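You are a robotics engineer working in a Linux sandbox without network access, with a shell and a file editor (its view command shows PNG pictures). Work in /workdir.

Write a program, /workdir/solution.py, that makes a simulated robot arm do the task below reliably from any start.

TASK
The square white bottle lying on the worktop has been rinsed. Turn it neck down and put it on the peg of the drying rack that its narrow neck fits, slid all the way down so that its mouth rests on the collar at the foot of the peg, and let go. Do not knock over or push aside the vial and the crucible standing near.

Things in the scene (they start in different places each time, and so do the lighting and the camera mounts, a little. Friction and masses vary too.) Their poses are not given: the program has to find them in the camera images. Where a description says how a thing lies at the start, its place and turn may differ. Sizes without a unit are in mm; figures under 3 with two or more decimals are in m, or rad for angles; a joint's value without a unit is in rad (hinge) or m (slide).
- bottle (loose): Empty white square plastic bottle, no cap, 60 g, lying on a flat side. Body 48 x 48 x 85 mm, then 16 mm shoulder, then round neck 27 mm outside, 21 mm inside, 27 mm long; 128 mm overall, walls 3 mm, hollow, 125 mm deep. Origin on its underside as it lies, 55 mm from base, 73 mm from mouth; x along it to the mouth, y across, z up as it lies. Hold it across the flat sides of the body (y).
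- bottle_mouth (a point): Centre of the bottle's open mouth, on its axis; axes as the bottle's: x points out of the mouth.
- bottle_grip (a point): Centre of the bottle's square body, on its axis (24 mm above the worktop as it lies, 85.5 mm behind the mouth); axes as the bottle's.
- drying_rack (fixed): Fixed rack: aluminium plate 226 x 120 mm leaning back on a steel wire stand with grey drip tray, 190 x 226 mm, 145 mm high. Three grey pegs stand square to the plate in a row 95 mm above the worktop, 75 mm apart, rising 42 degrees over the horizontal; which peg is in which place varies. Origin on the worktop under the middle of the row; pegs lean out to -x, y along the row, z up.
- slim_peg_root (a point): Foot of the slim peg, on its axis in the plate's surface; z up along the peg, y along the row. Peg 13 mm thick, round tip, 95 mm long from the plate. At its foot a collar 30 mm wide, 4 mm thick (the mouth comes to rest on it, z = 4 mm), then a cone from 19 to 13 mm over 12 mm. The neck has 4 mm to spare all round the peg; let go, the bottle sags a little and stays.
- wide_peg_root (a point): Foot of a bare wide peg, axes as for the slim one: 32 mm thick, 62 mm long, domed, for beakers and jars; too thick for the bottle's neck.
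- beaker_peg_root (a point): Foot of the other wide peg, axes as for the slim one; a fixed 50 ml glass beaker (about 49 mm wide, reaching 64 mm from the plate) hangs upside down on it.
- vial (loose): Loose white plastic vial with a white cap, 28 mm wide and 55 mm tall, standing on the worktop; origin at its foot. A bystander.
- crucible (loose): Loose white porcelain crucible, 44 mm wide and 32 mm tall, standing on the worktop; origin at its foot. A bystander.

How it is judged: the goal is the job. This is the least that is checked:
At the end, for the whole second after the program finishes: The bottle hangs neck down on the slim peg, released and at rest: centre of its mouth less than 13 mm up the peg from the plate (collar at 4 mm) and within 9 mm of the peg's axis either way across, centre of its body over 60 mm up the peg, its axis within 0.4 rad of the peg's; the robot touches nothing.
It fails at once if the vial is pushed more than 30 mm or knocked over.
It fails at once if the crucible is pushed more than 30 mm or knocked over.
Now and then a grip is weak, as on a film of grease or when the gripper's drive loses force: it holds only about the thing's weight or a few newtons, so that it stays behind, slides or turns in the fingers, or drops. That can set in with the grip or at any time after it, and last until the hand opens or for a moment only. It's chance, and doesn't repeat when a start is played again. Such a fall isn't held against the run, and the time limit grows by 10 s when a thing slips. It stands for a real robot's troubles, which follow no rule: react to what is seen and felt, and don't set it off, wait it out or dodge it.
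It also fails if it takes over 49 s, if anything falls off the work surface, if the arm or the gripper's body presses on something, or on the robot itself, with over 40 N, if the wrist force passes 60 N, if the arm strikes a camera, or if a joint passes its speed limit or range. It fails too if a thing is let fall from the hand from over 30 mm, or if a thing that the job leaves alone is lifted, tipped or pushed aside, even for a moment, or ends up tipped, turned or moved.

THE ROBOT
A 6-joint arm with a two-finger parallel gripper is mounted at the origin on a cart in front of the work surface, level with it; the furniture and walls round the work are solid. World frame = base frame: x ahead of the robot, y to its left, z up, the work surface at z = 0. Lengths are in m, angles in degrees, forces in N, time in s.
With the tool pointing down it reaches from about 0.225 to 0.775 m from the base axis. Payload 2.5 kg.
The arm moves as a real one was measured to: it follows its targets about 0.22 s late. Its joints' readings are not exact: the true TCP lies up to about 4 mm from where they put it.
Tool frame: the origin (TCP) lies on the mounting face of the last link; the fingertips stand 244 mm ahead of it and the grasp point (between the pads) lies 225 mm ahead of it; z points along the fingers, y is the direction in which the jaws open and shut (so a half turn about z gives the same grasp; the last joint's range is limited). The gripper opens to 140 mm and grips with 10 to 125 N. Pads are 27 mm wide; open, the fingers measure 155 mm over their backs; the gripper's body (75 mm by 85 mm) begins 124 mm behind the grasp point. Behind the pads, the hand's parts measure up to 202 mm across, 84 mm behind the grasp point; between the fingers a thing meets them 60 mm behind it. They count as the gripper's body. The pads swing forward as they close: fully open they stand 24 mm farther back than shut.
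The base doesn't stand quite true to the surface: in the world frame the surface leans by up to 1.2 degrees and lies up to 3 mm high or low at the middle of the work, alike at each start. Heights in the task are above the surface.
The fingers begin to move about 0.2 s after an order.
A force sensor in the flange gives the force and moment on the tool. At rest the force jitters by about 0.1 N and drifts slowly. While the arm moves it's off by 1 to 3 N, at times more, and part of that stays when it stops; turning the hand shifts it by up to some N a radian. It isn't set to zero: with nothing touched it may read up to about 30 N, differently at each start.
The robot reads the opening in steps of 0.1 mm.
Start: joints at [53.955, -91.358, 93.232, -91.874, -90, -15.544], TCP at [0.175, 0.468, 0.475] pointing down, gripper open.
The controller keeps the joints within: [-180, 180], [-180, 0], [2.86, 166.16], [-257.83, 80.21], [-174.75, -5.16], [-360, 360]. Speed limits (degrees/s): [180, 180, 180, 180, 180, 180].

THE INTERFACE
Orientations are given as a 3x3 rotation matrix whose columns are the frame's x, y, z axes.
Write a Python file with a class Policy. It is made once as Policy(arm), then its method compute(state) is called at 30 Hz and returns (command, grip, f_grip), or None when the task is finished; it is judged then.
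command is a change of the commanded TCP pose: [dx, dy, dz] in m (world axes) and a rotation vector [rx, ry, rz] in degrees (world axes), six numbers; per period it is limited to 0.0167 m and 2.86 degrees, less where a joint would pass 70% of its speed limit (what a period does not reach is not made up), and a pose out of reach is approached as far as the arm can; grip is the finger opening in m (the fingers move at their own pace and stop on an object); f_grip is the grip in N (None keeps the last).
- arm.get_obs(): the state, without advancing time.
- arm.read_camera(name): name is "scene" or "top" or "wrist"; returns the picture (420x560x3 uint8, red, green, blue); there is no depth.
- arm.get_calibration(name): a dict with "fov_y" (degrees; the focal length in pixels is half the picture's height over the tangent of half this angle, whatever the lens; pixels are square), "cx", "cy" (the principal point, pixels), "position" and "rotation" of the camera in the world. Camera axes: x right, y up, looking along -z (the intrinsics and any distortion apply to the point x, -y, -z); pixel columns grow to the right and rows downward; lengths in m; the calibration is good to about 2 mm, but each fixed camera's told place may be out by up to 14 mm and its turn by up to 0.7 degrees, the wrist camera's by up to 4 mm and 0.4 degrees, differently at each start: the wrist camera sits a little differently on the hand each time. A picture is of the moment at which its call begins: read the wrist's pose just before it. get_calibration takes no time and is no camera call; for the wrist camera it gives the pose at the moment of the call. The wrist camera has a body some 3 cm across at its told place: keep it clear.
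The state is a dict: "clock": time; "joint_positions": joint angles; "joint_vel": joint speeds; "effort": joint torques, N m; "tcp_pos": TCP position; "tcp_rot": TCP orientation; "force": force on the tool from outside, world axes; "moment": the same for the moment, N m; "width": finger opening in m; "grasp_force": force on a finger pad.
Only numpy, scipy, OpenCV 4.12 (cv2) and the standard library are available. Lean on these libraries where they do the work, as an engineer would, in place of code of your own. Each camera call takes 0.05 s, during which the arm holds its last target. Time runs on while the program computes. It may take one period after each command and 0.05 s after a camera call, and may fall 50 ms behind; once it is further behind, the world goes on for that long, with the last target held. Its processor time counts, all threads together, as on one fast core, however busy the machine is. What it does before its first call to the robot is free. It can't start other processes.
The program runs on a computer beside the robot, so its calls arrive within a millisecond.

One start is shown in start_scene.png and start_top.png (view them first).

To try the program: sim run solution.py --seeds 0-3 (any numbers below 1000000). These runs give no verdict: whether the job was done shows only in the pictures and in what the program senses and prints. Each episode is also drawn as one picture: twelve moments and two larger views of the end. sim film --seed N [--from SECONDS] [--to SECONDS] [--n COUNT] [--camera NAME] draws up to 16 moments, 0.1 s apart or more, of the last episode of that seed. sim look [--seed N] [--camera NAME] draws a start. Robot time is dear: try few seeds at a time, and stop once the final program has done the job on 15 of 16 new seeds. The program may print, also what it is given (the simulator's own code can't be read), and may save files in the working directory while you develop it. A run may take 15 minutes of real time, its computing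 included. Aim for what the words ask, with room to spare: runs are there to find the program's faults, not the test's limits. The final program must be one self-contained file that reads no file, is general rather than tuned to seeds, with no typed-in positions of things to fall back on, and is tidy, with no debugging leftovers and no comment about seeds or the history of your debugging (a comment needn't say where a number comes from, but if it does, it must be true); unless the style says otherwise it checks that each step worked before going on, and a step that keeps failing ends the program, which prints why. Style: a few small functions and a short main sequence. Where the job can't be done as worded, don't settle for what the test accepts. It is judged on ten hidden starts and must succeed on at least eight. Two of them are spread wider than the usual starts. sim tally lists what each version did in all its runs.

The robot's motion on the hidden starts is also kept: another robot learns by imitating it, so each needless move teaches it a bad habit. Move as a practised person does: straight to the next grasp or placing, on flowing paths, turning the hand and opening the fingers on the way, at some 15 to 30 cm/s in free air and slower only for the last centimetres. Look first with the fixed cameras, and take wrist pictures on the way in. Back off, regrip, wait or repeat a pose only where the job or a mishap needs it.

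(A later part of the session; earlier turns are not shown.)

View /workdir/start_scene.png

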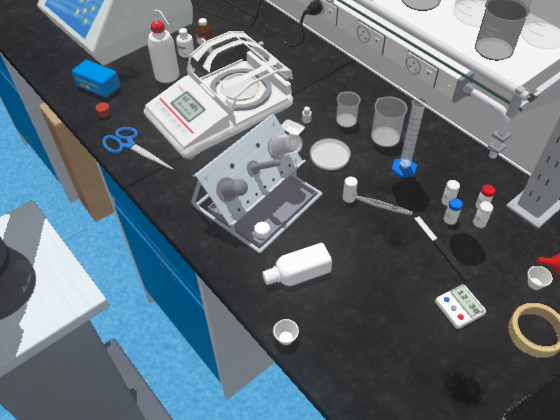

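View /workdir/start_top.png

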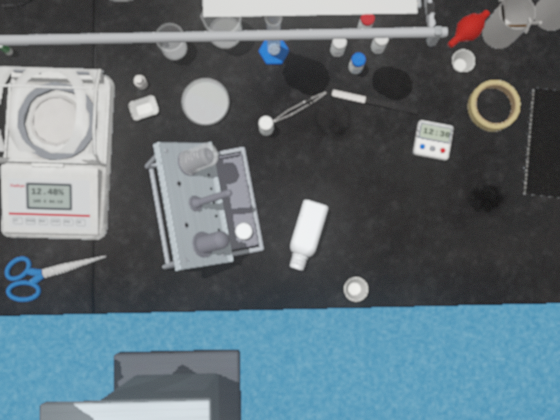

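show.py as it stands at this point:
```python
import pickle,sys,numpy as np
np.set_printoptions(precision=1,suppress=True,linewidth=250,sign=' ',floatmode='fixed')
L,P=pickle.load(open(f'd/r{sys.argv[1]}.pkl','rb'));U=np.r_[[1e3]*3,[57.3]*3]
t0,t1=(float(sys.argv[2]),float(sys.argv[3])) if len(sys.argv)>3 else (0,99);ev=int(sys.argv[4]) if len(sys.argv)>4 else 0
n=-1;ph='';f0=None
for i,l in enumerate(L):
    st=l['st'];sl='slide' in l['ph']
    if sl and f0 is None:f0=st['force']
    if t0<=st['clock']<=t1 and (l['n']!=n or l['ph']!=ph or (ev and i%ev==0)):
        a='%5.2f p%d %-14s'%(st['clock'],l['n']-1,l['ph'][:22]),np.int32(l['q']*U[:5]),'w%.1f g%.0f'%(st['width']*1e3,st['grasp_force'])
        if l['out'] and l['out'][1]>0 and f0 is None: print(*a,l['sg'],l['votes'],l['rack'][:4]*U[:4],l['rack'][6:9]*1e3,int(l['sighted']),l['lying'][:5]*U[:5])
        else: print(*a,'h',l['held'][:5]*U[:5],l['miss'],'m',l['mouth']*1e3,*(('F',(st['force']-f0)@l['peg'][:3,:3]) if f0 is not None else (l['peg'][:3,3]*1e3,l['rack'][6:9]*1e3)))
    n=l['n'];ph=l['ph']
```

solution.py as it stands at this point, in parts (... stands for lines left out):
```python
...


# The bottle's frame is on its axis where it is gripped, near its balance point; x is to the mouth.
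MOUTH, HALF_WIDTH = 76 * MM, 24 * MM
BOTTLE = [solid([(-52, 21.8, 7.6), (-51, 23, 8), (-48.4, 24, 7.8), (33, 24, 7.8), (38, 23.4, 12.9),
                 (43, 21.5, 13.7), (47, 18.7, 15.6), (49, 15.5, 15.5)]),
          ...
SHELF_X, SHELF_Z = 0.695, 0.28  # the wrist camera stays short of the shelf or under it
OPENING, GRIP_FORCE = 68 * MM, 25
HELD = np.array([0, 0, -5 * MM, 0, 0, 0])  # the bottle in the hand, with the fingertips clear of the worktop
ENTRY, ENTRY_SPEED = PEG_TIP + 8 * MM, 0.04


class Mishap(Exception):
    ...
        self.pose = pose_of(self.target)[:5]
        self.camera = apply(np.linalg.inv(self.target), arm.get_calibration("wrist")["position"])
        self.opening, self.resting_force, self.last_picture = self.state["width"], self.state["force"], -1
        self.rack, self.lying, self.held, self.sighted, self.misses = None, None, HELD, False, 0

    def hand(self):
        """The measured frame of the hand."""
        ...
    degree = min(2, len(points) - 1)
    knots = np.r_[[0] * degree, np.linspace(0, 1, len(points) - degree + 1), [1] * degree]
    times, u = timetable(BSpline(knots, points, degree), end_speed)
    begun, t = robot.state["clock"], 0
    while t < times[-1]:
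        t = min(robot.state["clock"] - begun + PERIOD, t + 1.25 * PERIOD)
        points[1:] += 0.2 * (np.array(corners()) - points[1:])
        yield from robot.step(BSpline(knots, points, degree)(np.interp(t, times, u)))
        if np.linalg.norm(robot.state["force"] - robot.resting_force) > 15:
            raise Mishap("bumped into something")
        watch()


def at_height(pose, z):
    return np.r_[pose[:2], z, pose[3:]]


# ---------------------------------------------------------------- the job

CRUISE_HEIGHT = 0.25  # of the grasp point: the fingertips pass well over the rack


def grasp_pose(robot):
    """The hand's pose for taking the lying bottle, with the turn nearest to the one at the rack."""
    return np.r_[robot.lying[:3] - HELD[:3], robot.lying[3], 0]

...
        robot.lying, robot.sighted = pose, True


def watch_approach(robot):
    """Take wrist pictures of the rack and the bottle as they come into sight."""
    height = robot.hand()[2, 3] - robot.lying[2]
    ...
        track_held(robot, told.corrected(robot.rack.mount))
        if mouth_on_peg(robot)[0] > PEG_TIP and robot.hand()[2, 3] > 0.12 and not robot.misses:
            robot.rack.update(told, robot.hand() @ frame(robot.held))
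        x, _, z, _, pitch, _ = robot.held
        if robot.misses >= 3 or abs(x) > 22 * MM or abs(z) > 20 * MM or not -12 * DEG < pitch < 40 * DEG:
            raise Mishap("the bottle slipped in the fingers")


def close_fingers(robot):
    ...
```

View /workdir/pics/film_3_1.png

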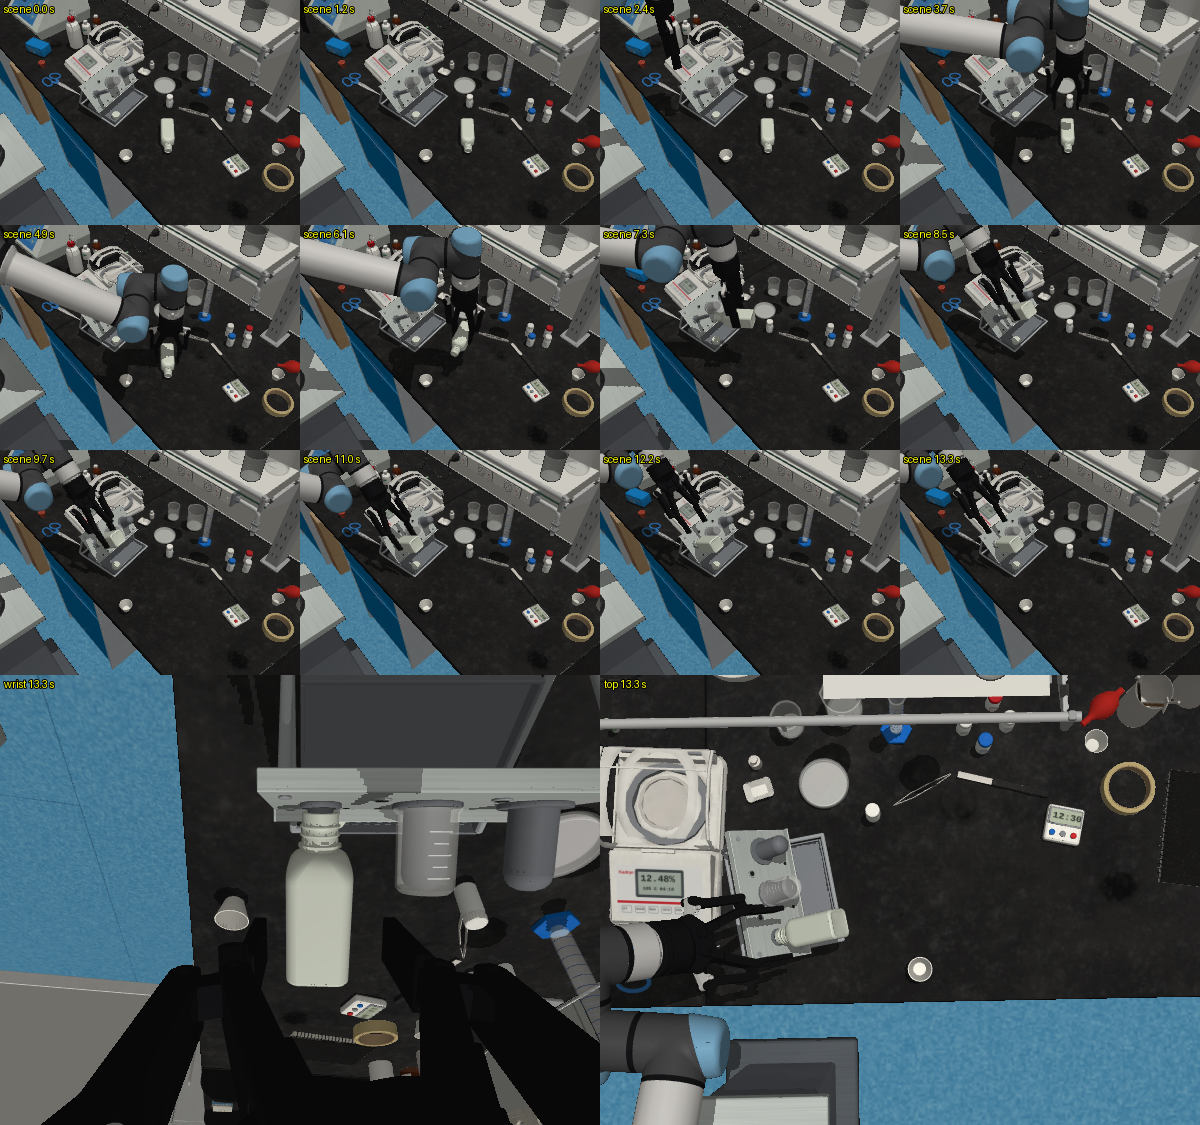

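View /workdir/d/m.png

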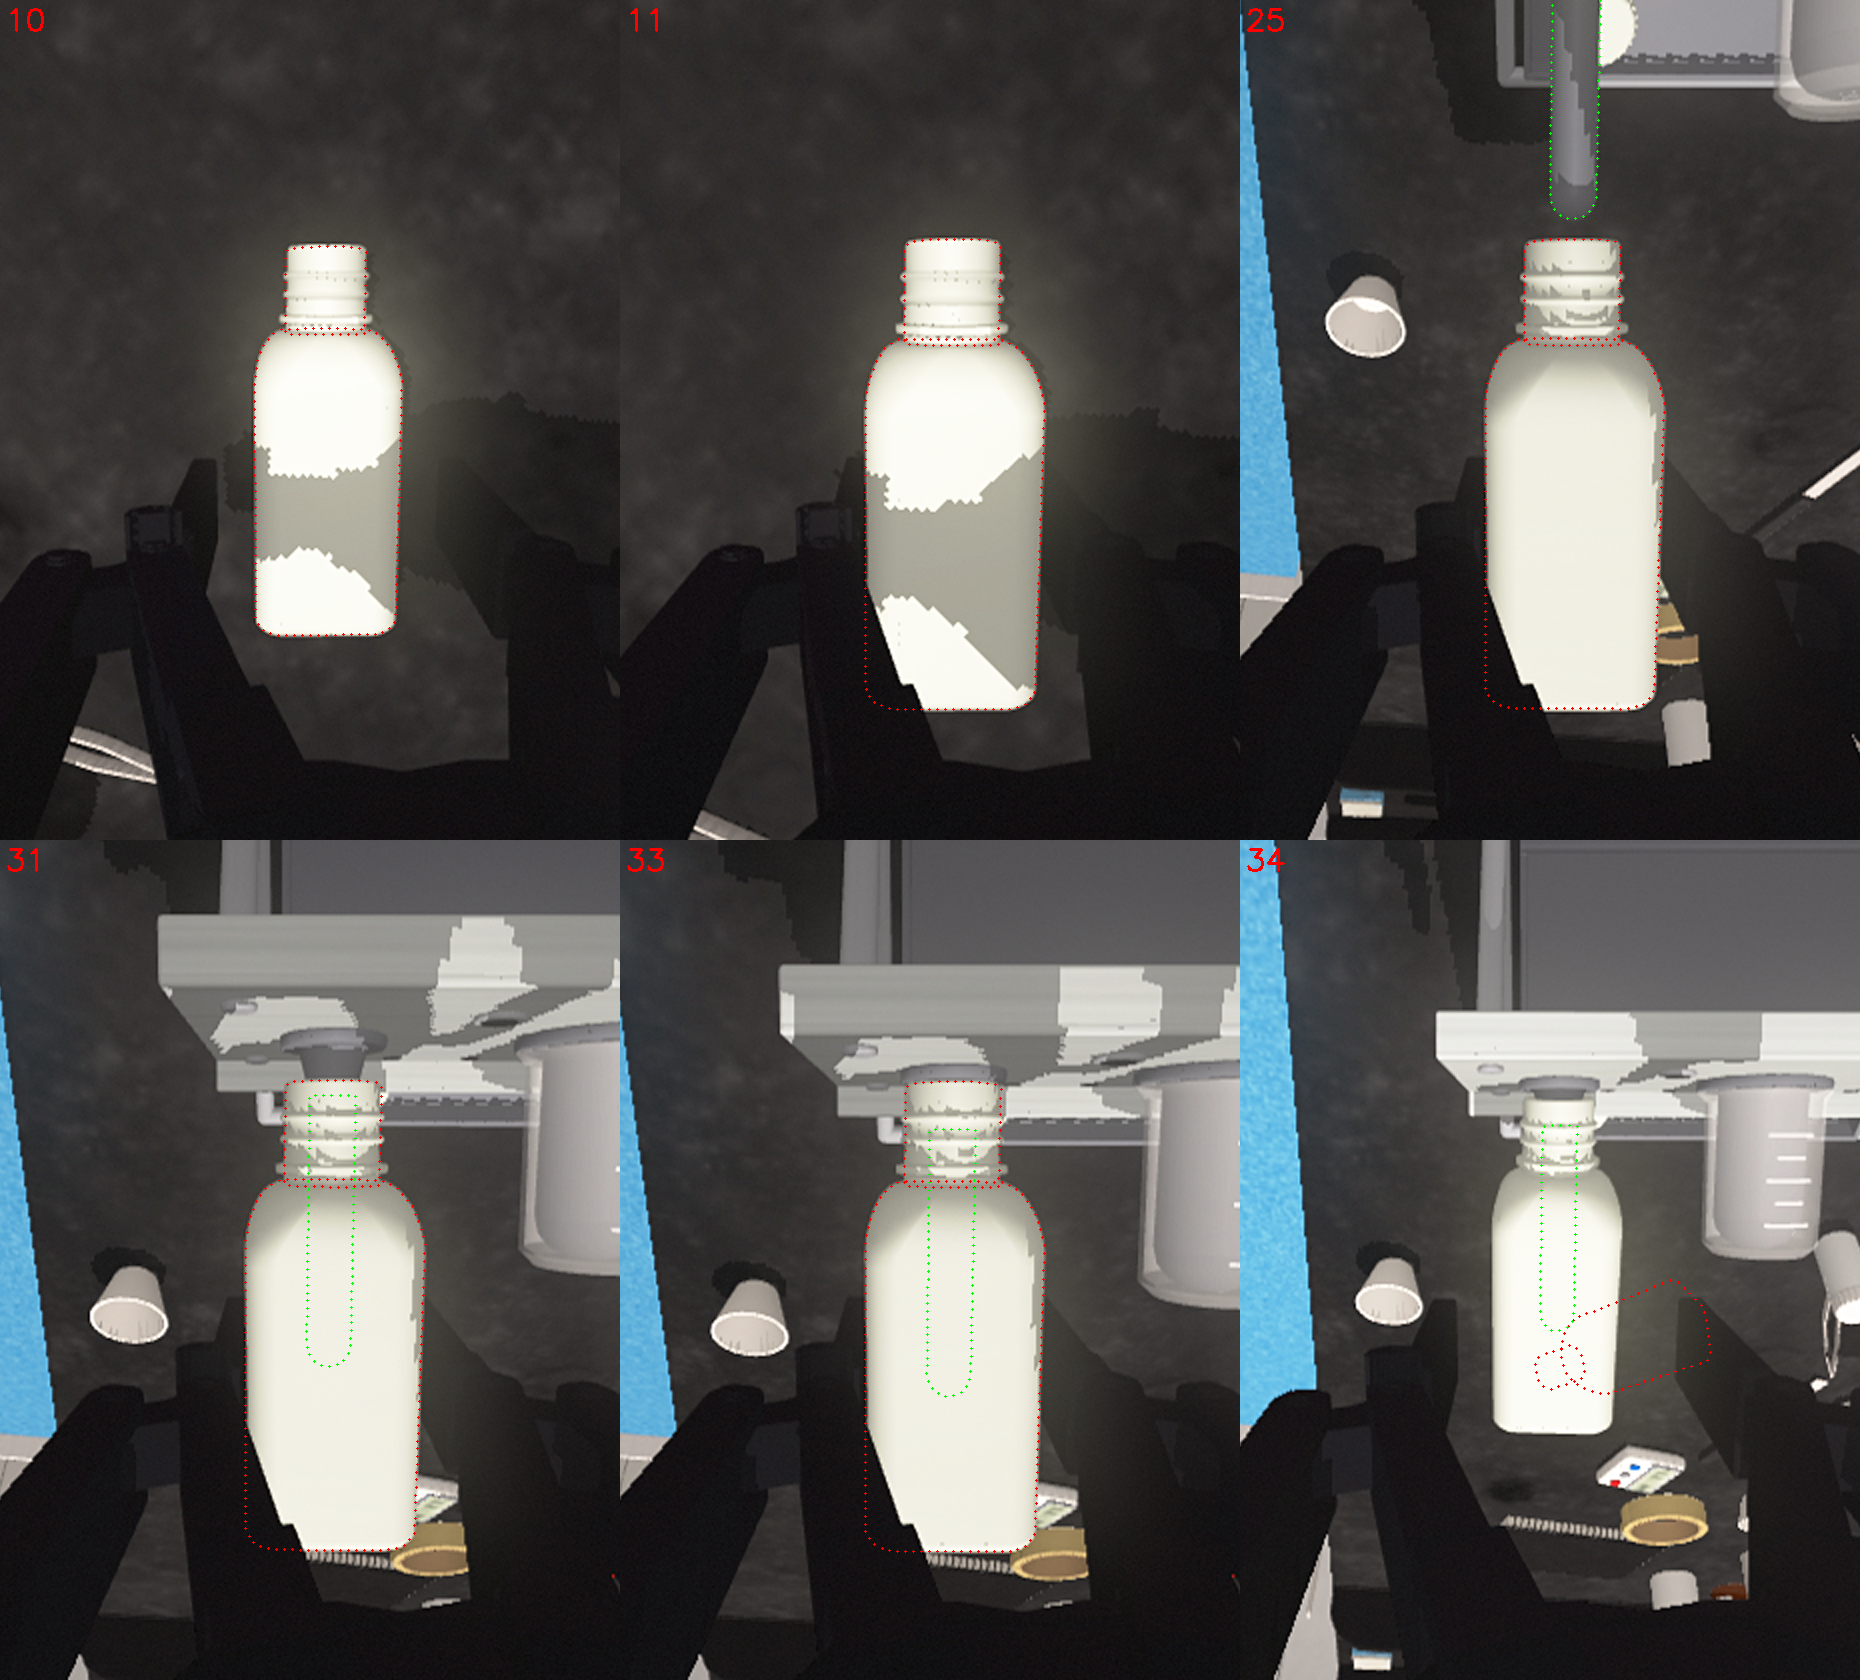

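```bash
cd /workdir; python3 - <<'E'
s=open('solution.py').read()
s=s.replace('''    begun, t = robot.state["clock"], 0
    while t < times[-1]:
        t = min(robot.state["clock"] - begun + PERIOD, t + 1.25 * PERIOD)
        points[1:] += 0.2 * (np.array(corners()) - points[1:])
        yield from robot.step(BSpline(knots, points, degree)(np.interp(t, times, u)))
''','''    t = due = PERIOD
    while t < times[-1] + PERIOD:
        points[1:] += 0.2 * (np.array(corners()) - points[1:])
        clock = robot.state["clock"]
        yield from robot.step(BSpline(knots, points, degree)(np.interp(t, times, u)))
        due += min(robot.state["clock"] - clock, 3 * PERIOD)  # time spent on a picture is made up gradually
        t = min(due, t + 1.25 * PERIOD)
''')
s=s.replace('''        if np.linalg.norm(robot.state["force"] - robot.resting_force) > 15:
            raise Mishap("bumped into something")
        watch()
''','''        if np.linalg.norm(robot.state["force"] - robot.resting_force) > 15:
            raise Mishap("bumped into something")
        watch()
    yield from robot.step(points[-1])
''').replace("while t < times[-1] + PERIOD:","while t < times[-1]:")
s=s.replace("        self.rack, self.lying, self.held, self.sighted, self.misses = None, None, HELD, False, 0\n",
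'''        self.rack = None
        self.lying, self.sighted = None, False  # the bottle on the worktop; whether the wrist camera saw it there
        self.held, self.misses = HELD, 0  # the bottle in the hand; pictures in a row that did not show it there
        self.threaded, self.aim = False, np.zeros(3)  # whether the neck is on the peg; felt correction to the aim
''')
a=s.index('# ---------------------------------------------------------------- the job');b=s.index('class Policy')
s=s[:a]+'''# ---------------------------------------------------------------- where things are

def grasp_pose(robot):
    return np.r_[robot.lying[:3] - HELD[:3], robot.lying[3], 0]


def pose_for(robot, held, mouth, direction):
    """The hand's pose that puts a bottle held like this with its mouth at a point, pointing in a direction."""
    axis = frame(held)[:3, 0]
    pitch = np.arctan2(axis[2], axis[0]) - np.arcsin(direction[2] / np.hypot(axis[0], axis[2]))
    tilted = apply(frame([0, 0, 0, 0, pitch]), axis)
    yaw = nearest_turn(np.arctan2(direction[1], direction[0]) - np.arctan2(tilted[1], tilted[0]), robot.rack.state[3])
    return np.r_[mouth - apply(frame([0, 0, 0, yaw, pitch]) @ frame(held), MOUTH), yaw, pitch]


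def hang_pose(robot, depth):
    """The hand's pose that has the held bottle in line with the slim peg, its mouth at depth from the plate."""
    peg = robot.rack.peg()
    return pose_for(robot, robot.held, apply(peg, robot.aim + (depth, 0, 0)), -peg[:3, 0])


def mouth_on_peg(robot, bottle=None):
    """Where the mouth is in the slim peg's frame; by default that of the held bottle."""
    bottle = robot.hand() @ frame(robot.held) if bottle is None else bottle
    return apply(np.linalg.inv(robot.rack.peg()) @ bottle, MOUTH)


def clear_of_pegs(robot, pose):
    """The pose, moved out from the rack if need be so that a held bottle can turn there."""
    out = -frame(robot.rack.state[:6])[:2, 0]
    return pose + np.r_[max(0, 0.18 - (pose[:2] - robot.rack.state[:2]) @ out) * out, 0, 0, 0]


def find_rack(view):
    pose, score = search_everywhere(view, RACK_LOOK, 0)
    if score < 0.45:
        raise Mishap("the rack is not to be seen")
    return Rack(pose)


def find_bottle(robot, view):
    pose, score = search_everywhere(view, BOTTLE_LOOK, HALF_WIDTH)
    if score < 0.65:
        raise Mishap("no bottle is to be seen lying on the worktop")
    pose[3] = nearest_turn(pose[3], robot.rack.state[3] - 10 * DEG)
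    robot.lying, robot.sighted = pose, False


def sight_bottle(robot, view, span, turns):
    """Measure the lying bottle in a wrist picture, searching round its last place if it is not just there."""
    guess, sigma = np.r_[robot.lying[:4], 0, 0], (15, 15, 5, 8, 1.5, 1)
    pose, support = fit_bottle(view, np.eye(4), guess, sigma)
    if support < 0.75:
        guess, _ = search(view, BOTTLE_LOOK, guess[:3], span, 5 * MM, guess[3] + np.array(turns) * DEG)
        pose, support = max((pose, support), fit_bottle(view, np.eye(4), guess, sigma), key=lambda fit: fit[1])
    robot.sighted = support > 0.6
    if robot.sighted:
        robot.lying = pose


def sight_hanging(robot):
    """The frame of the bottle as it hangs on the slim peg, or None if it is not there."""
    view, peg = robot.view("wrist").corrected(robot.rack.mount), robot.rack.peg()
    for depth in np.arange(7, 85, 9) * MM:
        guess = peg @ frame([depth, 0, -2 * MM, np.pi, -SAG]) @ frame(-MOUTH)
        pose, support = fit_bottle(view, guess, np.zeros(6), (8, 5, 3, 5, 3, 8))
        if support > 0.65:
            return guess @ frame(pose)
    return None


def track_held(robot, view):
    """Measure the bottle in the hand, trying other turns if it is no longer as it was."""
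    last = robot.held
    for pitch, sigma in ((0, 2), (20, 12), (-20, 12), (45, 12))[:4 if robot.misses else 1]:
        guess = np.r_[last[:3], 0, last[4] + pitch * DEG, 0]
        pose, support = fit_bottle(view, robot.hand(), guess, (5, 3, 5, 0.5, sigma, 0.5), True)
        if support > 0.55:
            robot.held, robot.misses = pose, 0
            return
    robot.misses += 1


def watch_approach(robot):
    """Take wrist pictures of the rack and the bottle as they come into sight."""
    hand = robot.hand()[:3, 3]
    to_rack, to_bottle = (np.linalg.norm(hand[:2] - p[:2]) for p in (robot.rack.state, robot.lying))
    if robot.picture_due() and min(to_rack, to_bottle) < 0.2 and hand[2] > 0.06:
        told = robot.view("wrist")
        if hand[2] > 0.14:
            robot.rack.update(told)
        if to_bottle < 0.14:
            sight_bottle(robot, told.corrected(robot.rack.mount), 40 * MM, (-6, 0, 6))
    if robot.pose[2] < 0.08 and not (robot.sighted and robot.rack.known()):
        raise Mishap("the wrist camera did not make out both the bottle and the slim peg")


def watch_grip(robot):
    if not robot.gripping():
        raise Mishap("the bottle slipped out of the fingers")


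def watch_held(robot):
    """Keep measuring the held bottle and the rack, and notice a slip that the hand cannot make up for."""
    watch_grip(robot)
    if robot.picture_due():
        told = robot.view("wrist")
        track_held(robot, told.corrected(robot.rack.mount))
        if mouth_on_peg(robot)[0] > PEG_TIP and robot.hand()[2, 3] > 0.12 and not robot.misses:
            robot.rack.update(told, robot.hand() @ frame(robot.held))
        x, _, z, _, pitch, _ = robot.held
        turned = not (robot.threaded or -12 * DEG < pitch < 40 * DEG)
        if robot.misses >= 3 or abs(x) > 22 * MM or abs(z) > 24 * MM or turned:
            raise Mishap("the bottle slipped in the fingers")


# ---------------------------------------------------------------- the steps

def close_fingers(robot):
    yield from robot.hold(1, robot.arrived)
    robot.opening, robot.held, robot.misses = 0, HELD, 0
    yield from robot.hold(0.8, lambda: robot.state["grasp_force"] > GRIP_FORCE / 2 or not robot.gripping())
    if abs(robot.state["width"] - 2 * HALF_WIDTH) > 7 * MM or robot.state["grasp_force"] < GRIP_FORCE / 2:
        raise Mishap("no firm grip across the bottle's sides")


def open_fingers(robot):
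    robot.opening = OPENING
    if not (yield from robot.hold(1.5, lambda: robot.state["width"] > OPENING - 8 * MM)):
        raise Mishap("the fingers do not open")


def pick_up(robot):
    """Go over to the lying bottle, turning the hand on the way, and grip it."""
    start = robot.pose
    shift, turn = np.linalg.norm(robot.lying[:2] - start[:2]), abs(robot.lying[3] - start[3])
    astride = shift < 6 * MM and turn < 8 * DEG
    height = start[2] if astride else 0.12 if start[2] < 0.10 and shift < 0.06 else CRUISE_HEIGHT

    def corners():
        grasp = grasp_pose(robot)
        above = at_height(grasp, height)
        way = [above, at_height(grasp, min(height, grasp[2] + 20 * MM)), grasp]
        if height > start[2] + 0.02:
            return [at_height(start, height)] + way
        return [above + (start - above) * 0.26 / shift] + way if shift > 0.3 else way

    robot.opening = OPENING
    yield from follow(robot, corners, lambda: watch_approach(robot))
    yield from close_fingers(robot)


def carry(robot):
    """Lift the bottle, turn it clear of the pegs, and tilt it into line with the slim one."""
    start = robot.pose

    def corners():
        before = hang_pose(robot, ENTRY + 25 * MM)
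        turned = clear_of_pegs(robot, np.r_[before[:4], 0.2 * before[4]])
        return [at_height(start, 0.07), clear_of_pegs(robot, at_height(start, 0.13)),
                turned, before, hang_pose(robot, ENTRY)]

    yield from follow(robot, corners, lambda: watch_held(robot), ENTRY_SPEED)


def slide_on(robot):
    """Slide the bottle down the peg until its mouth meets the collar. Once on, the peg guides it."""
    peg, free, creep = robot.rack.peg()[:3, :3], robot.resting_force, 0
    while ((robot.state["force"] - free) @ peg)[0] < SEATING_FORCE and creep < 1.2:
        depth = mouth_on_peg(robot, frame(robot.pose) @ frame(robot.held))[0]
        speed = np.interp(depth, np.array([6, 24, 75, 90]) * MM, [0.012, 0.10, 0.10, ENTRY_SPEED])
        pose = robot.pose - np.r_[speed * PERIOD * peg[:, 0], 0, 0]
        if depth > PEG_TIP - 20 * MM:
            pose += 0.2 * (hang_pose(robot, depth) - robot.pose)
        yield from robot.step(pose)
        mouth = mouth_on_peg(robot)
        robot.threaded = mouth[0] < PEG_TIP - 25 * MM and np.hypot(*mouth[1:]) < 12 * MM
        creep += PERIOD * (mouth[0] < HUNG_DEPTH)
        watch_held(robot)
    if mouth_on_peg(robot)[0] > HUNG_DEPTH:
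        sideways = ((robot.state["force"] - free) @ peg) * (0, 1, 1)
        robot.aim = robot.aim + 3 * MM * sideways / max(np.linalg.norm(sideways), 3)
        raise Mishap("the bottle stuck short of the collar")
    yield from robot.step(robot.measured_pose())


def let_go(robot):
    """Open, draw the fingers off the bottle, and check that it hangs down at the collar."""
    yield from open_fingers(robot)
    away = robot.pose + np.r_[60 * MM * frame(robot.pose)[:3, 2], 0, 0]
    yield from follow(robot, lambda: [away])
    bottle = sight_hanging(robot)
    if bottle is None or mouth_on_peg(robot, bottle)[0] > HUNG_DEPTH:
        raise Mishap("the bottle is not hanging down at the collar")
    print("The bottle hangs on the slim peg, its mouth %.1f mm from the plate." % (mouth_on_peg(robot, bottle)[0] / MM))


def hang_up(robot):
    yield from pick_up(robot)
    yield from carry(robot)
    yield from slide_on(robot)
    yield from let_go(robot)


# ---------------------------------------------------------------- after a mishap

def lay_down(robot):
    """Put a badly held bottle back where it lay, as level as the hand can make it."""
    place = grasp_pose(robot)
    place[4] = -np.clip(robot.held[4], -20 * DEG, 20 * DEG)
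    offset = apply(frame([0, 0, 0, *place[3:]]), robot.held[:3])
    place[:3] = robot.lying[:3] - np.r_[offset[:2], min(offset[2], HELD[2])]
    way = [at_height(place, max(place[2], min(robot.pose[2], 0.16))), place]
    if robot.pose[2] > 0.12:
        way.insert(0, clear_of_pegs(robot, robot.pose))
    yield from follow(robot, lambda: way, lambda: watch_grip(robot))
    yield from robot.hold(1, robot.arrived)


def find_again(robot):
    """Look for the bottle under the hand, or else with the top camera from over the rack."""
    sight_bottle(robot, robot.view("wrist").corrected(robot.rack.mount), 0.08, range(-180, 180, 12))
    if robot.sighted and robot.rack.known():
        robot.lying[3] = nearest_turn(robot.lying[3], robot.rack.state[3])
        return
    aside = np.r_[apply(frame(robot.rack.state[:4]), np.array([-0.05, 0, CRUISE_HEIGHT])), robot.rack.state[3], 0]
    way = [at_height(robot.pose, CRUISE_HEIGHT + 0.02), aside]
    yield from follow(robot, lambda: way, lambda: robot.picture_due() and robot.rack.update(robot.view("wrist")))
    yield from robot.hold(1, robot.arrived)
    find_bottle(robot, robot.view("top"))


def recover(robot):
    """Stop, and take the job up again from wherever the bottle now is."""
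    yield from robot.step(robot.measured_pose())
    mouth = mouth_on_peg(robot)
    if robot.gripping() and not robot.threaded:
        if mouth[0] < ENTRY and np.hypot(*mouth[1:]) < 30 * MM:
            back = robot.pose + np.r_[(ENTRY + 10 * MM - mouth[0]) * robot.rack.peg()[:3, 0], 0, 0]
            yield from follow(robot, lambda: [back], lambda: watch_grip(robot))
            if well_held(robot):
                yield from follow(robot, lambda: [hang_pose(robot, ENTRY)], lambda: watch_held(robot), ENTRY_SPEED)
                yield from slide_on(robot)
                return (yield from let_go(robot))
        yield from lay_down(robot)
    yield from open_fingers(robot)
    bottle = sight_hanging(robot) if robot.threaded else None
    robot.threaded = bottle is not None
    if bottle is None:
        yield from find_again(robot)
        return (yield from hang_up(robot))
    if mouth_on_peg(robot, bottle)[0] > HUNG_DEPTH:
        grasp = pose_for(robot, HELD, apply(bottle, MOUTH), bottle[:3, 0])
        yield from follow(robot, lambda: [grasp])
        yield from close_fingers(robot)
        yield from slide_on(robot)
    yield from let_go(robot)


def start(robot):
    view = robot.view("top")
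    robot.rack = find_rack(view)
    find_bottle(robot, view)
    yield from hang_up(robot)


def main(robot):
    for _ in range(ATTEMPTS):
        try:
            return (yield from (start if robot.lying is None else recover)(robot))
        except Mishap as mishap:
            print("At %.1f s: %s." % (robot.state["clock"], mishap))
    print("Giving up after %d attempts." % ATTEMPTS)


'''+s[b:]
s=s.replace('''        x, _, z, _, pitch, _ = robot.held
        turned = not (robot.threaded or -12 * DEG < pitch < 40 * DEG)
        if robot.misses >= 3 or abs(x) > 22 * MM or abs(z) > 24 * MM or turned:
''','''        if not well_held(robot):
''').replace('''def watch_approach(''','''def well_held(robot):
    """Whether the bottle still sits in the fingers so that it can be hung up."""
    x, _, z, _, pitch, _ = robot.held
    return (robot.misses < 3 and abs(x) < 22 * MM and abs(z) < 24 * MM and
            (robot.threaded or -12 * DEG < pitch < 40 * DEG))


def watch_approach(''')
s=s.replace("MOUTH, HALF_WIDTH = 76 * MM, 24 * MM","MOUTH, HALF_WIDTH = np.array([76 * MM, 0, 0]), 24 * MM")
s=s.replace("ENTRY, ENTRY_SPEED = PEG_TIP + 8 * MM, 0.04\n",'''CRUISE_HEIGHT = 0.25  # of the grasp point: the fingertips pass well over the rack
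ENTRY, ENTRY_SPEED, SEATING_FORCE = PEG_TIP + 8 * MM, 0.04, 6
SAG, HUNG_DEPTH = 11 * DEG, COLLAR_TOP + 7 * MM  # let go, the bottle sags, which lifts the middle of its mouth
ATTEMPTS = 6
''')
open('solution.py','w').write(s)
E
cat solution.py wrap.txt > dev.py; sim run dev.py --seeds 2-4; for k in 1 2 3; do python3 show.py $k 2.5 99; done
```

```text
seed 2: ran (12.12 s, 0.08 s of it while the program computed)
  peaks (forces smoothed over 0.04 s; joint_speed as a share of its limit): {'wrist_N': 10.78, 'joint_speed': 0.27}
  printed:
    The bottle hangs on the slim peg, its mouth 9.0 mm from the plate.
    log 3
seed 3: ran (12.98 s, 0.17 s of it while the program computed)
  peaks (forces smoothed over 0.04 s; joint_speed as a share of its limit): {'wrist_N': 11.23, 'joint_speed': 0.41}
  printed:
    The bottle hangs on the slim peg, its mouth 9.0 mm from the plate.
    log 1
seed 4: ran (12.12 s, 0.11 s of it while the program computed)
  peaks (forces smoothed over 0.04 s; joint_speed as a share of its limit): {'wrist_N': 10.38, 'joint_speed': 0.32}
  printed:
    The bottle hangs on the slim peg, its mouth 10.0 mm from the plate.
    log 2
seed 2 drawn, picture: /workdir/pics/film_6_2.png
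seed 3 drawn, picture: /workdir/pics/film_6_3.png
seed 4 drawn, picture: /workdir/pics/film_6_4.png
3 run
 2.64 p3 start/hang_up/pick_up/ [ 475 -132  250  -14    0] w68.0 g0 3 [ 0.1  2.4  0.1] [492.2 -85.1   2.1  83.4] [ 0.6 -0.6  1.4] 0 [ 554.9 -290.5   24.0  -36.0    0.0]
 2.89 p4 start/hang_up/pick_up/ [ 507 -195  249  -22    0] w68.0 g0 4 [ 0.1  3.2  0.3] [492.8 -84.4   2.1  83.5] [ 0.0 -1.0  1.3] 0 [ 554.9 -290.5   24.0  -36.0    0.0]
 3.14 p5 start/hang_up/pick_up/ [ 536 -252  229  -30    0] w68.0 g0 4 [ 0.1  3.2  0.3] [493.4 -84.5   2.4  83.5] [-0.8 -0.8  1.4] 1 [ 553.2 -277.8   23.3  -35.6   -0.8]
 3.39 p6 start/hang_up/pick_up/ [ 552 -278  173  -35    0] w68.0 g0 4 [ 0.1  3.2  0.3] [493.4 -84.5   2.4  83.5] [-0.8 -0.8  1.4] 1 [ 553.1 -277.1   24.9  -35.7    0.4]
 3.64 p7 start/hang_up/pick_up/ [ 553 -277  114  -35    0] w68.0 g0 4 [ 0.1  3.2  0.3] [493.7 -83.8   2.7  83.5] [-1.7 -0.5  1.5] 1 [ 553.3 -276.6   24.4  -35.7    0.3]
 3.89 p8 start/hang_up/pick_up/ [ 553 -276   71  -35    0] w68.0 g0 4 [ 0.1  3.2  0.3] [493.7 -83.8   2.7  83.5] [-1.7 -0.5  1.5] 1 [ 553.3 -276.7   25.4  -35.7    1.3]
 4.14 p9 start/hang_up/pick_up/ [ 553 -276   43  -35    0] w68.0 g0 4 [ 0.1  3.2  0.3] [493.7 -83.8   2.7  83.5] [-1.7 -0.5  1.5] 1 [ 553.4 -276.7   25.5  -35.7    1.6]
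 4.49 p9 start/hang_up/pick_up/ [ 553 -276   30  -35    0] w68.0 g0 4 [ 0.1  3.2  0.3] [493.7 -83.8   2.7  83.5] [-1.7 -0.5  1.5] 1 [ 553.4 -276.7   25.5  -35.7    1.6]
 4.96 p9 start/hang_up/carry/fo [ 553 -276   31  -35    0] w47.3 g23 h [ 0.0  0.0 -5.0  0.0  0.0] 0 m [ 116.0  147.8 -202.9] [492.5 -83.9  97.7] [-1.7 -0.5  1.5]
 4.99 p10 start/hang_up/carry/fo [ 553 -276   32  -35    0] w47.3 g27 h [ 0.4  0.5 -4.7 -0.3  1.6] 0 m [ 115.0  148.2 -204.2] [492.5 -83.9  97.7] [-1.7 -0.5  1.5]
 5.24 p11 start/hang_up/carry/fo [ 553 -276   59  -35    0] w47.3 g26 h [ 0.3  0.5 -4.8 -0.3  1.7] 0 m [ 116.4  147.9 -202.4] [492.5 -83.9  97.7] [-1.7 -0.5  1.5]
 5.49 p12 start/hang_up/carry/fo [ 551 -276  115  -32    0] w47.3 g26 h [ 0.3  0.5 -4.8 -0.3  1.6] 0 m [ 132.3  148.3 -184.6] [492.5 -83.9  97.7] [-1.7 -0.5  1.5]
 5.74 p13 start/hang_up/carry/fo [ 539 -274  143  -15    1] w47.3 g26 h [ 0.3  0.5 -4.8 -0.3  1.9] 0 m [ 160.8  149.2 -146.6] [492.5 -83.9  97.7] [-1.7 -0.5  1.5]
 5.99 p14 start/hang_up/carry/fo [ 527 -272  162    1    2] w47.3 g26 h [ 0.3  0.5 -4.8 -0.3  1.8] 0 m [ 167.2  144.7 -110.0] [492.8 -84.6  97.8] [-1.6 -0.4  1.7]
 6.24 p15 start/hang_up/carry/fo [ 515 -270  179   18    3] w47.3 g26 h [ 0.5  0.2 -4.8 -0.4  1.8] 0 m [163.8 133.9 -80.1] [492.9 -84.5  97.7] [-1.9 -0.6  1.6]
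 6.49 p16 start/hang_up/carry/fo [ 504 -268  194   35    4] w47.3 g26 h [ 0.5  0.5 -4.8 -0.4  1.6] 0 m [158.0 116.4 -53.2] [492.9 -84.4  97.6] [-1.8 -0.3  1.7]
 6.74 p17 start/hang_up/carry/fo [ 492 -265  209   52    7] w47.3 g26 h [ 0.4  0.5 -4.8 -0.3  1.4] 0 m [152.9  92.8 -29.2] [492.8 -84.3  97.7] [-1.8 -0.4  1.7]
 6.99 p18 start/hang_up/carry/fo [ 481 -260  224   69   11] w47.3 g26 h [ 0.4  0.6 -4.7 -0.3  1.4] 0 m [149.5  64.4  -8.9] [492.9 -84.4  97.8] [-1.7 -0.2  1.7]
 7.24 p19 start/hang_up/carry/fo [ 473 -252  236   81   19] w47.3 g26 h [ 0.4  0.5 -4.6 -0.3  1.2] 0 m [ 148.3   33.5    6.5] [492.9 -84.3  97.7] [-1.7 -0.1  1.8]
 7.49 p20 start/hang_up/carry/fo [ 473 -240  236   83   30] w47.3 g26 h [ 0.4  0.5 -4.8 -0.3  1.3] 0 m [ 144.7    8.4   11.7] [492.9 -84.3  97.7] [-1.7 -0.1  1.8]
 7.74 p21 start/hang_up/carry/fo [ 475 -227  230   83   38] w47.3 g26 h [ 0.3  0.5 -4.9 -0.3  1.4] 0 m [ 134.7    1.2    6.9] [492.7 -84.4  97.2] [-1.7 -0.0  2.2]
 7.99 p22 start/hang_up/carry/fo [ 476 -213  220   83   40] w47.3 g26 h [ 0.2  0.5 -5.3 -0.3  1.4] 0 m [ 120.6    0.3    1.7] [492.6 -84.5  97.0] [-1.7  0.1  2.2]
 8.07 p22 start/hang_up/slide_on [ 476 -212  219   83   40] w47.3 g26 h [ 0.2  0.5 -5.3 -0.3  1.4] 0 m [ 114.4    0.2    0.8] F [ 0.0  0.0  0.0]
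 8.24 p23 start/hang_up/slide_on [ 477 -208  215   83   40] w47.3 g26 h [ 0.1  0.4 -5.3 -0.3  1.4] 0 m [ 105.8    0.3    0.4] F [ 0.3 -0.5 -0.2]
 8.49 p24 start/hang_up/slide_on [ 478 -202  209   83   40] w47.3 g26 h [-0.0  0.5 -5.1 -0.3  1.4] 0 m [ 96.8   0.2   0.6] F [ 0.4 -0.5 -0.5]
 8.74 p25 start/hang_up/slide_on [ 479 -191  200   83   40] w47.3 g26 h [-0.1  0.5 -5.1 -0.3  1.2] 0 m [ 88.4   0.1   0.6] F [ 0.3 -0.6  0.2]
 8.99 p26 start/hang_up/slide_on [ 481 -177  186   83   40] w47.3 g26 h [-0.1  0.5 -5.0 -0.3  1.2] 0 m [ 75.0   0.1   0.4] F [ 1.0  0.1 -0.1]
 9.24 p27 start/hang_up/slide_on [ 483 -162  173   83   40] w47.3 g26 h [-0.1  0.5 -5.1 -0.3  1.3] 0 m [ 56.1   0.1   0.2] F [ 0.9 -0.7 -0.1]
 9.49 p28 start/hang_up/slide_on [ 484 -148  161   83   40] w47.3 g26 h [-0.1  0.5 -5.1 -0.3  1.4] 0 m [ 36.2   0.1   0.1] F [ 1.2 -0.3  0.1]
 9.74 p29 start/hang_up/slide_on [ 485 -143  156   83   40] w47.3 g26 h [-0.1  0.5 -5.1 -0.2  1.0] 0 m [18.4 -0.1  0.5] F [ 0.8 -0.2 -0.2]
 9.99 p30 start/hang_up/slide_on [ 485 -141  154   83   40] w47.3 g26 h [-0.3  0.5 -5.2 -0.4  1.6] 0 m [ 9.7  0.0 -0.7] F [ 3.7 -0.4 -5.3]
10.24 p31 start/hang_up/slide_on [ 485 -139  152   83   40] w47.3 g26 h [-0.4  0.4 -5.2 -0.4  2.0] 0 m [ 6.0  0.0 -1.4] F [ 4.5  0.5 -6.5]
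10.46 p31 start/hang_up/let_go/o [ 485 -140  153   83   40] w47.3 g27 h [-0.4  0.4 -5.2 -0.4  2.0] 0 m [ 4.4  0.1 -1.4] F [11.1 -3.4 -3.5]
10.72 p31 start/hang_up/let_go/f [ 485 -140  154   83   40] w61.4 g0 h [-0.4  0.4 -5.2 -0.4  2.0] 0 m [ 4.1  0.1 -1.4] F [ 0.5 -0.2 -0.1]
11.56 p32                [ 490 -102  199   83   40] w68.0 g0 h [-0.4  0.4 -5.2 -0.4  2.0] 0 m [  5.6   1.2  50.7] F [ 0.5 -0.6  0.3]
 2.51 p2 start/hang_up/pick_up/ [ 429 -109  250   92    0] w68.0 g0 0 [ 0.0  0.0  0.0] [ 492.4 -138.5    0.0   81.0] [ 0.0  0.0  0.0] 0 [ 540.0 -360.3   24.0  102.0    0.0]
 2.76 p3 start/hang_up/pick_up/ [ 457 -173  250   94    0] w68.0 g0 0 [ 0.0  0.0  0.0] [ 492.4 -138.5    0.0   81.0] [ 0.0  0.0  0.0] 0 [ 540.0 -360.3   24.0  102.0    0.0]
 3.01 p4 start/hang_up/pick_up/ [ 485 -237  250   97    0] w68.0 g0 1 [ 0.7  0.1  0.0] [ 502.6 -138.2   -0.5   80.7] [-0.2  0.1 -0.3] 0 [ 540.0 -360.3   24.0  102.0    0.0]
 3.26 p5 start/hang_up/pick_up/ [ 513 -300  241   99    0] w68.0 g0 2 [ 1.7  0.2  0.1] [ 502.7 -138.5   -0.3   80.7] [-0.1  0.2 -0.2] 0 [ 540.0 -360.3   24.0  102.0    0.0]
 3.51 p6 start/hang_up/pick_up/ [ 538 -350  199  101    0] w68.0 g0 3 [ 2.6  0.3  0.2] [ 502.7 -138.8   -0.4   80.6] [-0.1  0.3 -0.2] 1 [ 552.8 -365.0   21.2  101.4   -0.4]
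 3.76 p7 start/hang_up/pick_up/ [ 550 -363  135  101    0] w68.0 g0 3 [ 2.6  0.3  0.2] [ 502.7 -138.7   -0.4   80.6] [-0.1  0.3 -0.2] 1 [ 552.3 -364.5   21.8  101.1   -0.6]
 4.01 p8 start/hang_up/pick_up/ [ 551 -364   84  101    0] w68.0 g0 3 [ 2.6  0.3  0.2] [ 502.7 -138.7   -0.4   80.6] [-0.1  0.3 -0.2] 1 [ 552.2 -364.6   21.1  100.9    1.2]
 4.26 p9 start/hang_up/pick_up/ [ 552 -364   49  100    0] w68.0 g0 3 [ 2.6  0.3  0.2] [ 502.7 -138.7   -0.4   80.6] [-0.1  0.3 -0.2] 1 [ 552.1 -364.4   21.7  101.0    1.2]
 4.71 p9 start/hang_up/pick_up/ [ 552 -364   26  100    0] w68.0 g0 3 [ 2.6  0.3  0.2] [ 502.7 -138.7   -0.4   80.6] [-0.1  0.3 -0.2] 1 [ 552.1 -364.4   21.7  101.0    1.2]
 5.17 p9 start/hang_up/carry/fo [ 552 -364   27  100    0] w47.4 g23 h [ 0.0  0.0 -5.0  0.0  0.0] 0 m [  57.4  134.3 -150.6] [ 427.8 -126.2   93.8] [-0.1  0.3 -0.2]
 5.21 p10 start/hang_up/carry/fo [ 552 -364   28  100    0] w47.4 g26 h [ 0.5 -0.0 -4.1 -0.5  3.2] 0 m [  55.0  135.0 -152.6] [ 427.8 -126.2   93.8] [-0.1  0.3 -0.2]
 5.46 p11 start/hang_up/carry/fo [ 552 -364   55  100    0] w47.4 g26 h [ 0.4  0.0 -4.2 -0.5  3.4] 0 m [  56.3  134.7 -150.8] [ 427.8 -126.2   93.8] [-0.1  0.3 -0.2]
 5.71 p12 start/hang_up/carry/fo [ 548 -363  113  100    0] w47.4 g26 h [ 0.4 -0.0 -4.1 -0.5  3.5] 0 m [  72.3  135.0 -133.1] [ 427.8 -126.2   93.8] [-0.1  0.3 -0.2]
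 5.96 p13 start/hang_up/carry/fo [ 502 -345  161   94    2] w47.4 g26 h [ 0.4  0.0 -4.1 -0.6  3.5] 0 m [105.6 130.7 -94.6] [ 427.8 -126.2   93.8] [-0.1  0.3 -0.2]
 6.21 p14 start/hang_up/carry/fo [ 448 -323  199   87    5] w47.4 g26 h [ 0.5  0.0 -4.1 -0.6  3.5] 0 m [130.6  97.3 -52.1] [ 427.8 -126.2   93.8] [-0.1  0.3 -0.2]
 6.46 p15 start/hang_up/carry/fo [ 403 -297  230   81   16] w47.4 g26 h [ 0.4 -0.0 -4.0 -0.5  3.2] 0 m [144.8  51.2 -15.8] [ 428.0 -126.8   93.8] [ 0.2  0.5 -0.1]
 6.71 p16 start/hang_up/carry/fo [ 400 -284  233   80   27] w47.4 g26 h [-0.0 -0.2 -4.0 -0.5  3.1] 0 m [ 146.7   13.2    6.4] [ 427.7 -126.0   94.4] [ 0.0 -0.1 -0.9]
 6.96 p17 start/hang_up/carry/fo [ 402 -270  229   80   35] w47.4 g26 h [ 0.8 -0.2 -3.3 -0.5  3.1] 0 m [ 136.3    1.8    6.9] [ 427.8 -126.0   94.7] [ 0.1 -0.0 -1.2]
 7.21 p18 start/hang_up/carry/fo [ 404 -256  218   80   38] w47.4 g26 h [ 0.9 -0.1 -2.8 -0.6  3.5] 0 m [ 122.3    0.2    3.2] [ 427.7 -126.8   94.6] [ 0.3  0.8 -1.3]
 7.33 p18 start/hang_up/slide_on [ 405 -254  216   80   38] w47.4 g26 h [ 0.9 -0.1 -2.8 -0.6  3.5] 0 m [114.0  -0.0   1.7] F [ 0.0  0.0  0.0]
 7.46 p19 start/hang_up/slide_on [ 405 -251  212   80   38] w47.4 g26 h [ 0.1 -0.3 -2.8 -0.6  3.7] 0 m [ 106.8    0.1    1.4] F [ 0.3 -0.7 -0.3]
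 7.71 p20 start/hang_up/slide_on [ 406 -245  206   80   38] w47.4 g26 h [-0.8 -0.5 -2.5 -0.5  3.5] 0 m [97.5 -0.1  1.9] F [ 1.2 -0.1 -0.1]
 7.96 p21 start/hang_up/slide_on [ 408 -236  197   80   38] w47.4 g25 h [-1.8 -0.7 -2.4 -0.5  4.4] 0 m [90.6  0.0 -0.1] F [ 4.0 -0.9 -5.5]
 8.21 p22 start/hang_up/slide_on [ 410 -222  183   80   38] w47.4 g26 h [-1.7 -0.6 -2.4 -0.6  4.7] 0 m [77.4  0.1 -1.1] F [ 1.7 -0.2 -3.1]
 8.46 p23 start/hang_up/slide_on [ 413 -207  170   80   38] w47.4 g26 h [-1.7 -0.6 -2.5 -0.5  4.4] 0 m [58.8  0.2 -0.7] F [ 1.6 -1.6 -2.3]
 8.71 p24 start/hang_up/slide_on [ 415 -193  157   80   38] w47.4 g26 h [-1.7 -0.6 -2.4 -0.6  4.6] 0 m [38.9  0.2 -0.8] F [ 1.2 -0.8 -1.7]
 8.96 p25 start/hang_up/slide_on [ 416 -187  151   80   38] w47.4 g26 h [-1.8 -0.7 -2.4 -0.6  4.2] 0 m [20.4  0.3 -0.4] F [ 0.7 -0.0 -1.1]
 9.21 p26 start/hang_up/slide_on [ 417 -184  149   80   38] w47.4 g26 h [-2.0 -0.7 -2.6 -0.6  4.8] 0 m [10.7  0.1 -1.5] F [ 5.0  0.2 -6.2]
 9.46 p27 start/hang_up/slide_on [ 417 -183  147   80   38] w47.4 g27 h [-2.1 -0.6 -2.5 -0.6  5.7] 0 m [ 6.6  0.2 -2.5] F [ 4.6  0.8 -6.6]
 9.68 p27 start/hang_up/let_go/o [ 417 -184  149   80   38] w47.4 g27 h [-2.1 -0.6 -2.5 -0.6  5.7] 0 m [ 4.8  0.3 -2.5] F [10.3 -0.7 -4.4]
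 9.94 p27 start/hang_up/let_go/f [ 417 -184  149   80   38] w61.4 g0 h [-2.1 -0.6 -2.5 -0.6  5.7] 0 m [ 4.6  0.2 -2.5] F [ 1.0 -0.9  0.0]
10.78 p28                [ 423 -147  196   80   38] w68.0 g0 h [-2.1 -0.6 -2.5 -0.6  5.7] 0 m [  8.2   1.0  49.4] F [ 1.4 -0.7 -0.8]
 2.73 p3 start/hang_up/pick_up/ [ 507 -149  250   55    0] w68.0 g0 0 [ 0.0  0.0  0.0] [ 542.2 -101.0    0.0   81.0] [ 0.0  0.0  0.0] 0 [ 617.8 -355.1   24.0   51.0    0.0]
 2.98 p4 start/hang_up/pick_up/ [ 540 -211  250   54    0] w68.0 g0 1 [ 0.2  0.6  0.0] [ 529.4 -106.4    1.4   80.6] [ 0.1 -0.4  0.9] 0 [ 617.8 -355.1   24.0   51.0    0.0]
 3.23 p5 start/hang_up/pick_up/ [ 573 -272  247   52    0] w68.0 g0 2 [ 0.2  1.2  0.2] [ 529.7 -106.7    1.5   80.8] [ 0.3 -0.2  1.0] 0 [ 617.8 -355.1   24.0   51.0    0.0]
 3.48 p6 start/hang_up/pick_up/ [ 601 -330  222   51    0] w68.0 g0 3 [ 0.2  1.7  0.2] [ 529.8 -106.6    1.5   80.8] [ 0.3 -0.3  1.0] 1 [ 607.4 -359.9   22.2   50.5   -0.1]
 3.73 p7 start/hang_up/pick_up/ [ 609 -358  160   50    0] w68.0 g0 4 [ 0.2  2.3  0.3] [ 529.7 -105.6    1.4   80.8] [ 0.5 -0.7  0.8] 1 [ 607.2 -358.4   22.5   50.7   -1.2]
 3.98 p8 start/hang_up/pick_up/ [ 607 -358  103   50    0] w68.0 g0 5 [ 0.2  2.4  0.3] [ 529.7 -104.4    1.6   80.8] [ 0.7 -1.0  0.9] 1 [ 606.4 -357.0   21.2   50.2    0.9]
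 4.23 p9 start/hang_up/pick_up/ [ 606 -357   62   50    0] w68.0 g0 5 [ 0.2  2.4  0.3] [ 529.7 -104.4    1.6   80.8] [ 0.7 -1.0  0.9] 1 [ 606.2 -357.1   22.1   50.4    1.2]
 4.48 p10 start/hang_up/pick_up/ [ 606 -357   37   50    0] w68.0 g0 5 [ 0.2  2.4  0.3] [ 529.7 -104.4    1.6   80.8] [ 0.7 -1.0  0.9] 1 [ 606.4 -357.0   23.4   50.2    2.1]
 4.80 p10 start/hang_up/pick_up/ [ 606 -357   28   50    0] w68.0 g0 5 [ 0.2  2.4  0.3] [ 529.7 -104.4    1.6   80.8] [ 0.7 -1.0  0.9] 1 [ 606.4 -357.0   23.4   50.2    2.1]
 5.27 p10 start/hang_up/carry/fo [ 606 -357   29   50    0] w47.4 g25 h [ 0.0  0.0 -5.0  0.0  0.0] 0 m [  77.7  155.1 -170.0] [ 528.5 -104.7   96.6] [ 0.7 -1.0  0.9]
 5.30 p11 start/hang_up/carry/fo [ 606 -357   30   50    0] w47.4 g25 h [ 0.1 -1.1 -3.8 -0.5  2.1] 0 m [  77.4  156.8 -171.8] [ 528.5 -104.7   96.6] [ 0.7 -1.0  0.9]
 5.55 p12 start/hang_up/carry/fo [ 606 -357   57   50    0] w47.4 g25 h [ 0.1 -1.1 -3.8 -0.5  2.1] 0 m [  79.0  156.5 -169.6] [ 528.5 -104.7   96.6] [ 0.7 -1.0  0.9]
 5.80 p13 start/hang_up/carry/fo [ 603 -355  114   51    0] w47.4 g25 h [ 0.0 -1.1 -3.8 -0.5  2.1] 0 m [  95.0  156.9 -151.9] [ 528.5 -104.7   96.6] [ 0.7 -1.0  0.9]
 6.05 p14 start/hang_up/carry/fo [ 566 -329  167   61    2] w47.4 g25 h [ 0.1 -1.1 -3.8 -0.5  2.1] 0 m [ 126.6  151.0 -111.9] [ 528.5 -104.7   96.6] [ 0.7 -1.0  0.9]
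 6.30 p15 start/hang_up/carry/fo [ 521 -297  211   73    7] w47.4 g25 h [ 0.1 -1.1 -3.8 -0.5  2.2] 0 m [143.5 109.3 -58.1] [ 525.9 -106.7   96.8] [ 0.9  1.6  1.6]
 6.55 p16 start/hang_up/carry/fo [ 498 -271  234   80   20] w47.4 g25 h [-3.0 -0.9 -3.9 -0.5  2.2] 0 m [152.9  46.6 -14.6] [ 527.2 -105.4   97.1] [ 0.9  0.0  1.2]
 6.80 p17 start/hang_up/carry/fo [ 500 -258  233   81   30] w47.4 g25 h [-1.2 -1.1 -3.5 -0.5  2.3] 0 m [ 146.1    7.6    6.8] [ 527.8 -104.8   96.7] [ 1.0 -0.8  1.4]
 7.05 p18 start/hang_up/carry/fo [ 503 -243  226   81   38] w47.4 g25 h [-0.4 -1.0 -3.5 -0.5  2.3] 0 m [133.7  -0.9   5.1] [ 529.0 -104.6   96.2] [ 1.0 -1.3  1.7]
 7.30 p19 start/hang_up/carry/fo [ 505 -233  218   81   39] w47.4 g25 h [-0.1 -1.2 -4.0 -0.5  1.7] 0 m [117.6  -0.9   1.6] [ 529.0 -104.9   96.5] [ 0.6 -1.0  1.3]
 7.38 p19 start/hang_up/slide_on [ 506 -232  217   81   39] w47.4 g25 h [-0.1 -1.2 -4.0 -0.5  1.7] 0 m [111.5  -0.6   0.9] F [ 0.0  0.0  0.0]
 7.55 p20 start/hang_up/slide_on [ 506 -227  213   81   40] w47.4 g25 h [-0.3 -1.0 -3.4 -0.5  1.6] 0 m [103.4  -0.3   0.9] F [ 1.1  0.0  0.2]
 7.80 p21 start/hang_up/slide_on [ 508 -220  207   81   40] w47.4 g25 h [-0.5 -0.7 -2.9 -0.5  1.7] 0 m [94.9 -0.2  1.4] F [ 0.9 -0.3  0.1]
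 8.05 p22 start/hang_up/slide_on [ 510 -209  195   80   40] w47.4 g25 h [-0.9 -0.6 -2.7 -0.6  1.7] 0 m [86.3 -0.2  1.1] F [ 1.1  0.0  0.6]
 8.30 p23 start/hang_up/slide_on [ 512 -194  182   80   40] w47.4 g25 h [-0.8 -0.6 -2.7 -0.6  1.6] 0 m [71.2 -0.1  0.7] F [ 0.7 -0.2  0.5]
 8.55 p24 start/hang_up/slide_on [ 515 -180  169   80   40] w47.4 g25 h [-0.9 -0.6 -2.6 -0.6  1.8] 0 m [51.9 -0.1  0.5] F [ 0.6  0.2 -0.2]
 8.80 p25 start/hang_up/slide_on [ 517 -167  158   80   40] w47.4 g25 h [-0.9 -0.6 -2.7 -0.6  1.6] 0 m [32.0 -0.1  0.6] F [ 1.4  0.3  0.2]
 9.05 p26 start/hang_up/slide_on [ 517 -163  154   80   40] w47.4 g25 h [-1.0 -0.6 -2.7 -0.5  1.3] 0 m [15.7 -0.3  0.9] F [ 1.1  0.2 -0.1]
 9.30 p27 start/hang_up/slide_on [ 518 -161  152   80   40] w47.4 g25 h [-1.1 -0.6 -2.7 -0.5  1.7] 0 m [ 8.5 -0.4  0.2] F [ 2.9  0.9 -4.5]
 9.55 p28 start/hang_up/slide_on [ 518 -159  150   80   40] w47.4 g25 h [-1.1 -0.6 -2.6 -0.5  2.2] 0 m [ 5.3 -0.3 -0.4] F [ 3.4  1.0 -4.5]
 9.67 p28 start/hang_up/let_go/o [ 518 -162  152   80   40] w47.4 g25 h [-1.1 -0.6 -2.6 -0.5  2.2] 0 m [ 4.8 -0.2 -0.4] F [11.4 -1.7 -1.5]
 9.93 p28 start/hang_up/let_go/f [ 518 -161  152   80   40] w61.4 g0 h [-1.1 -0.6 -2.6 -0.5  2.2] 0 m [ 4.7 -0.3 -0.4] F [ 1.1 -0.1 -0.0]
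10.77 p29                [ 524 -123  198   80   40] w68.0 g0 h [-1.1 -0.6 -2.6 -0.5  2.2] 0 m [  6.4   0.2  51.6] F [ 1.1  0.2  0.4]
```

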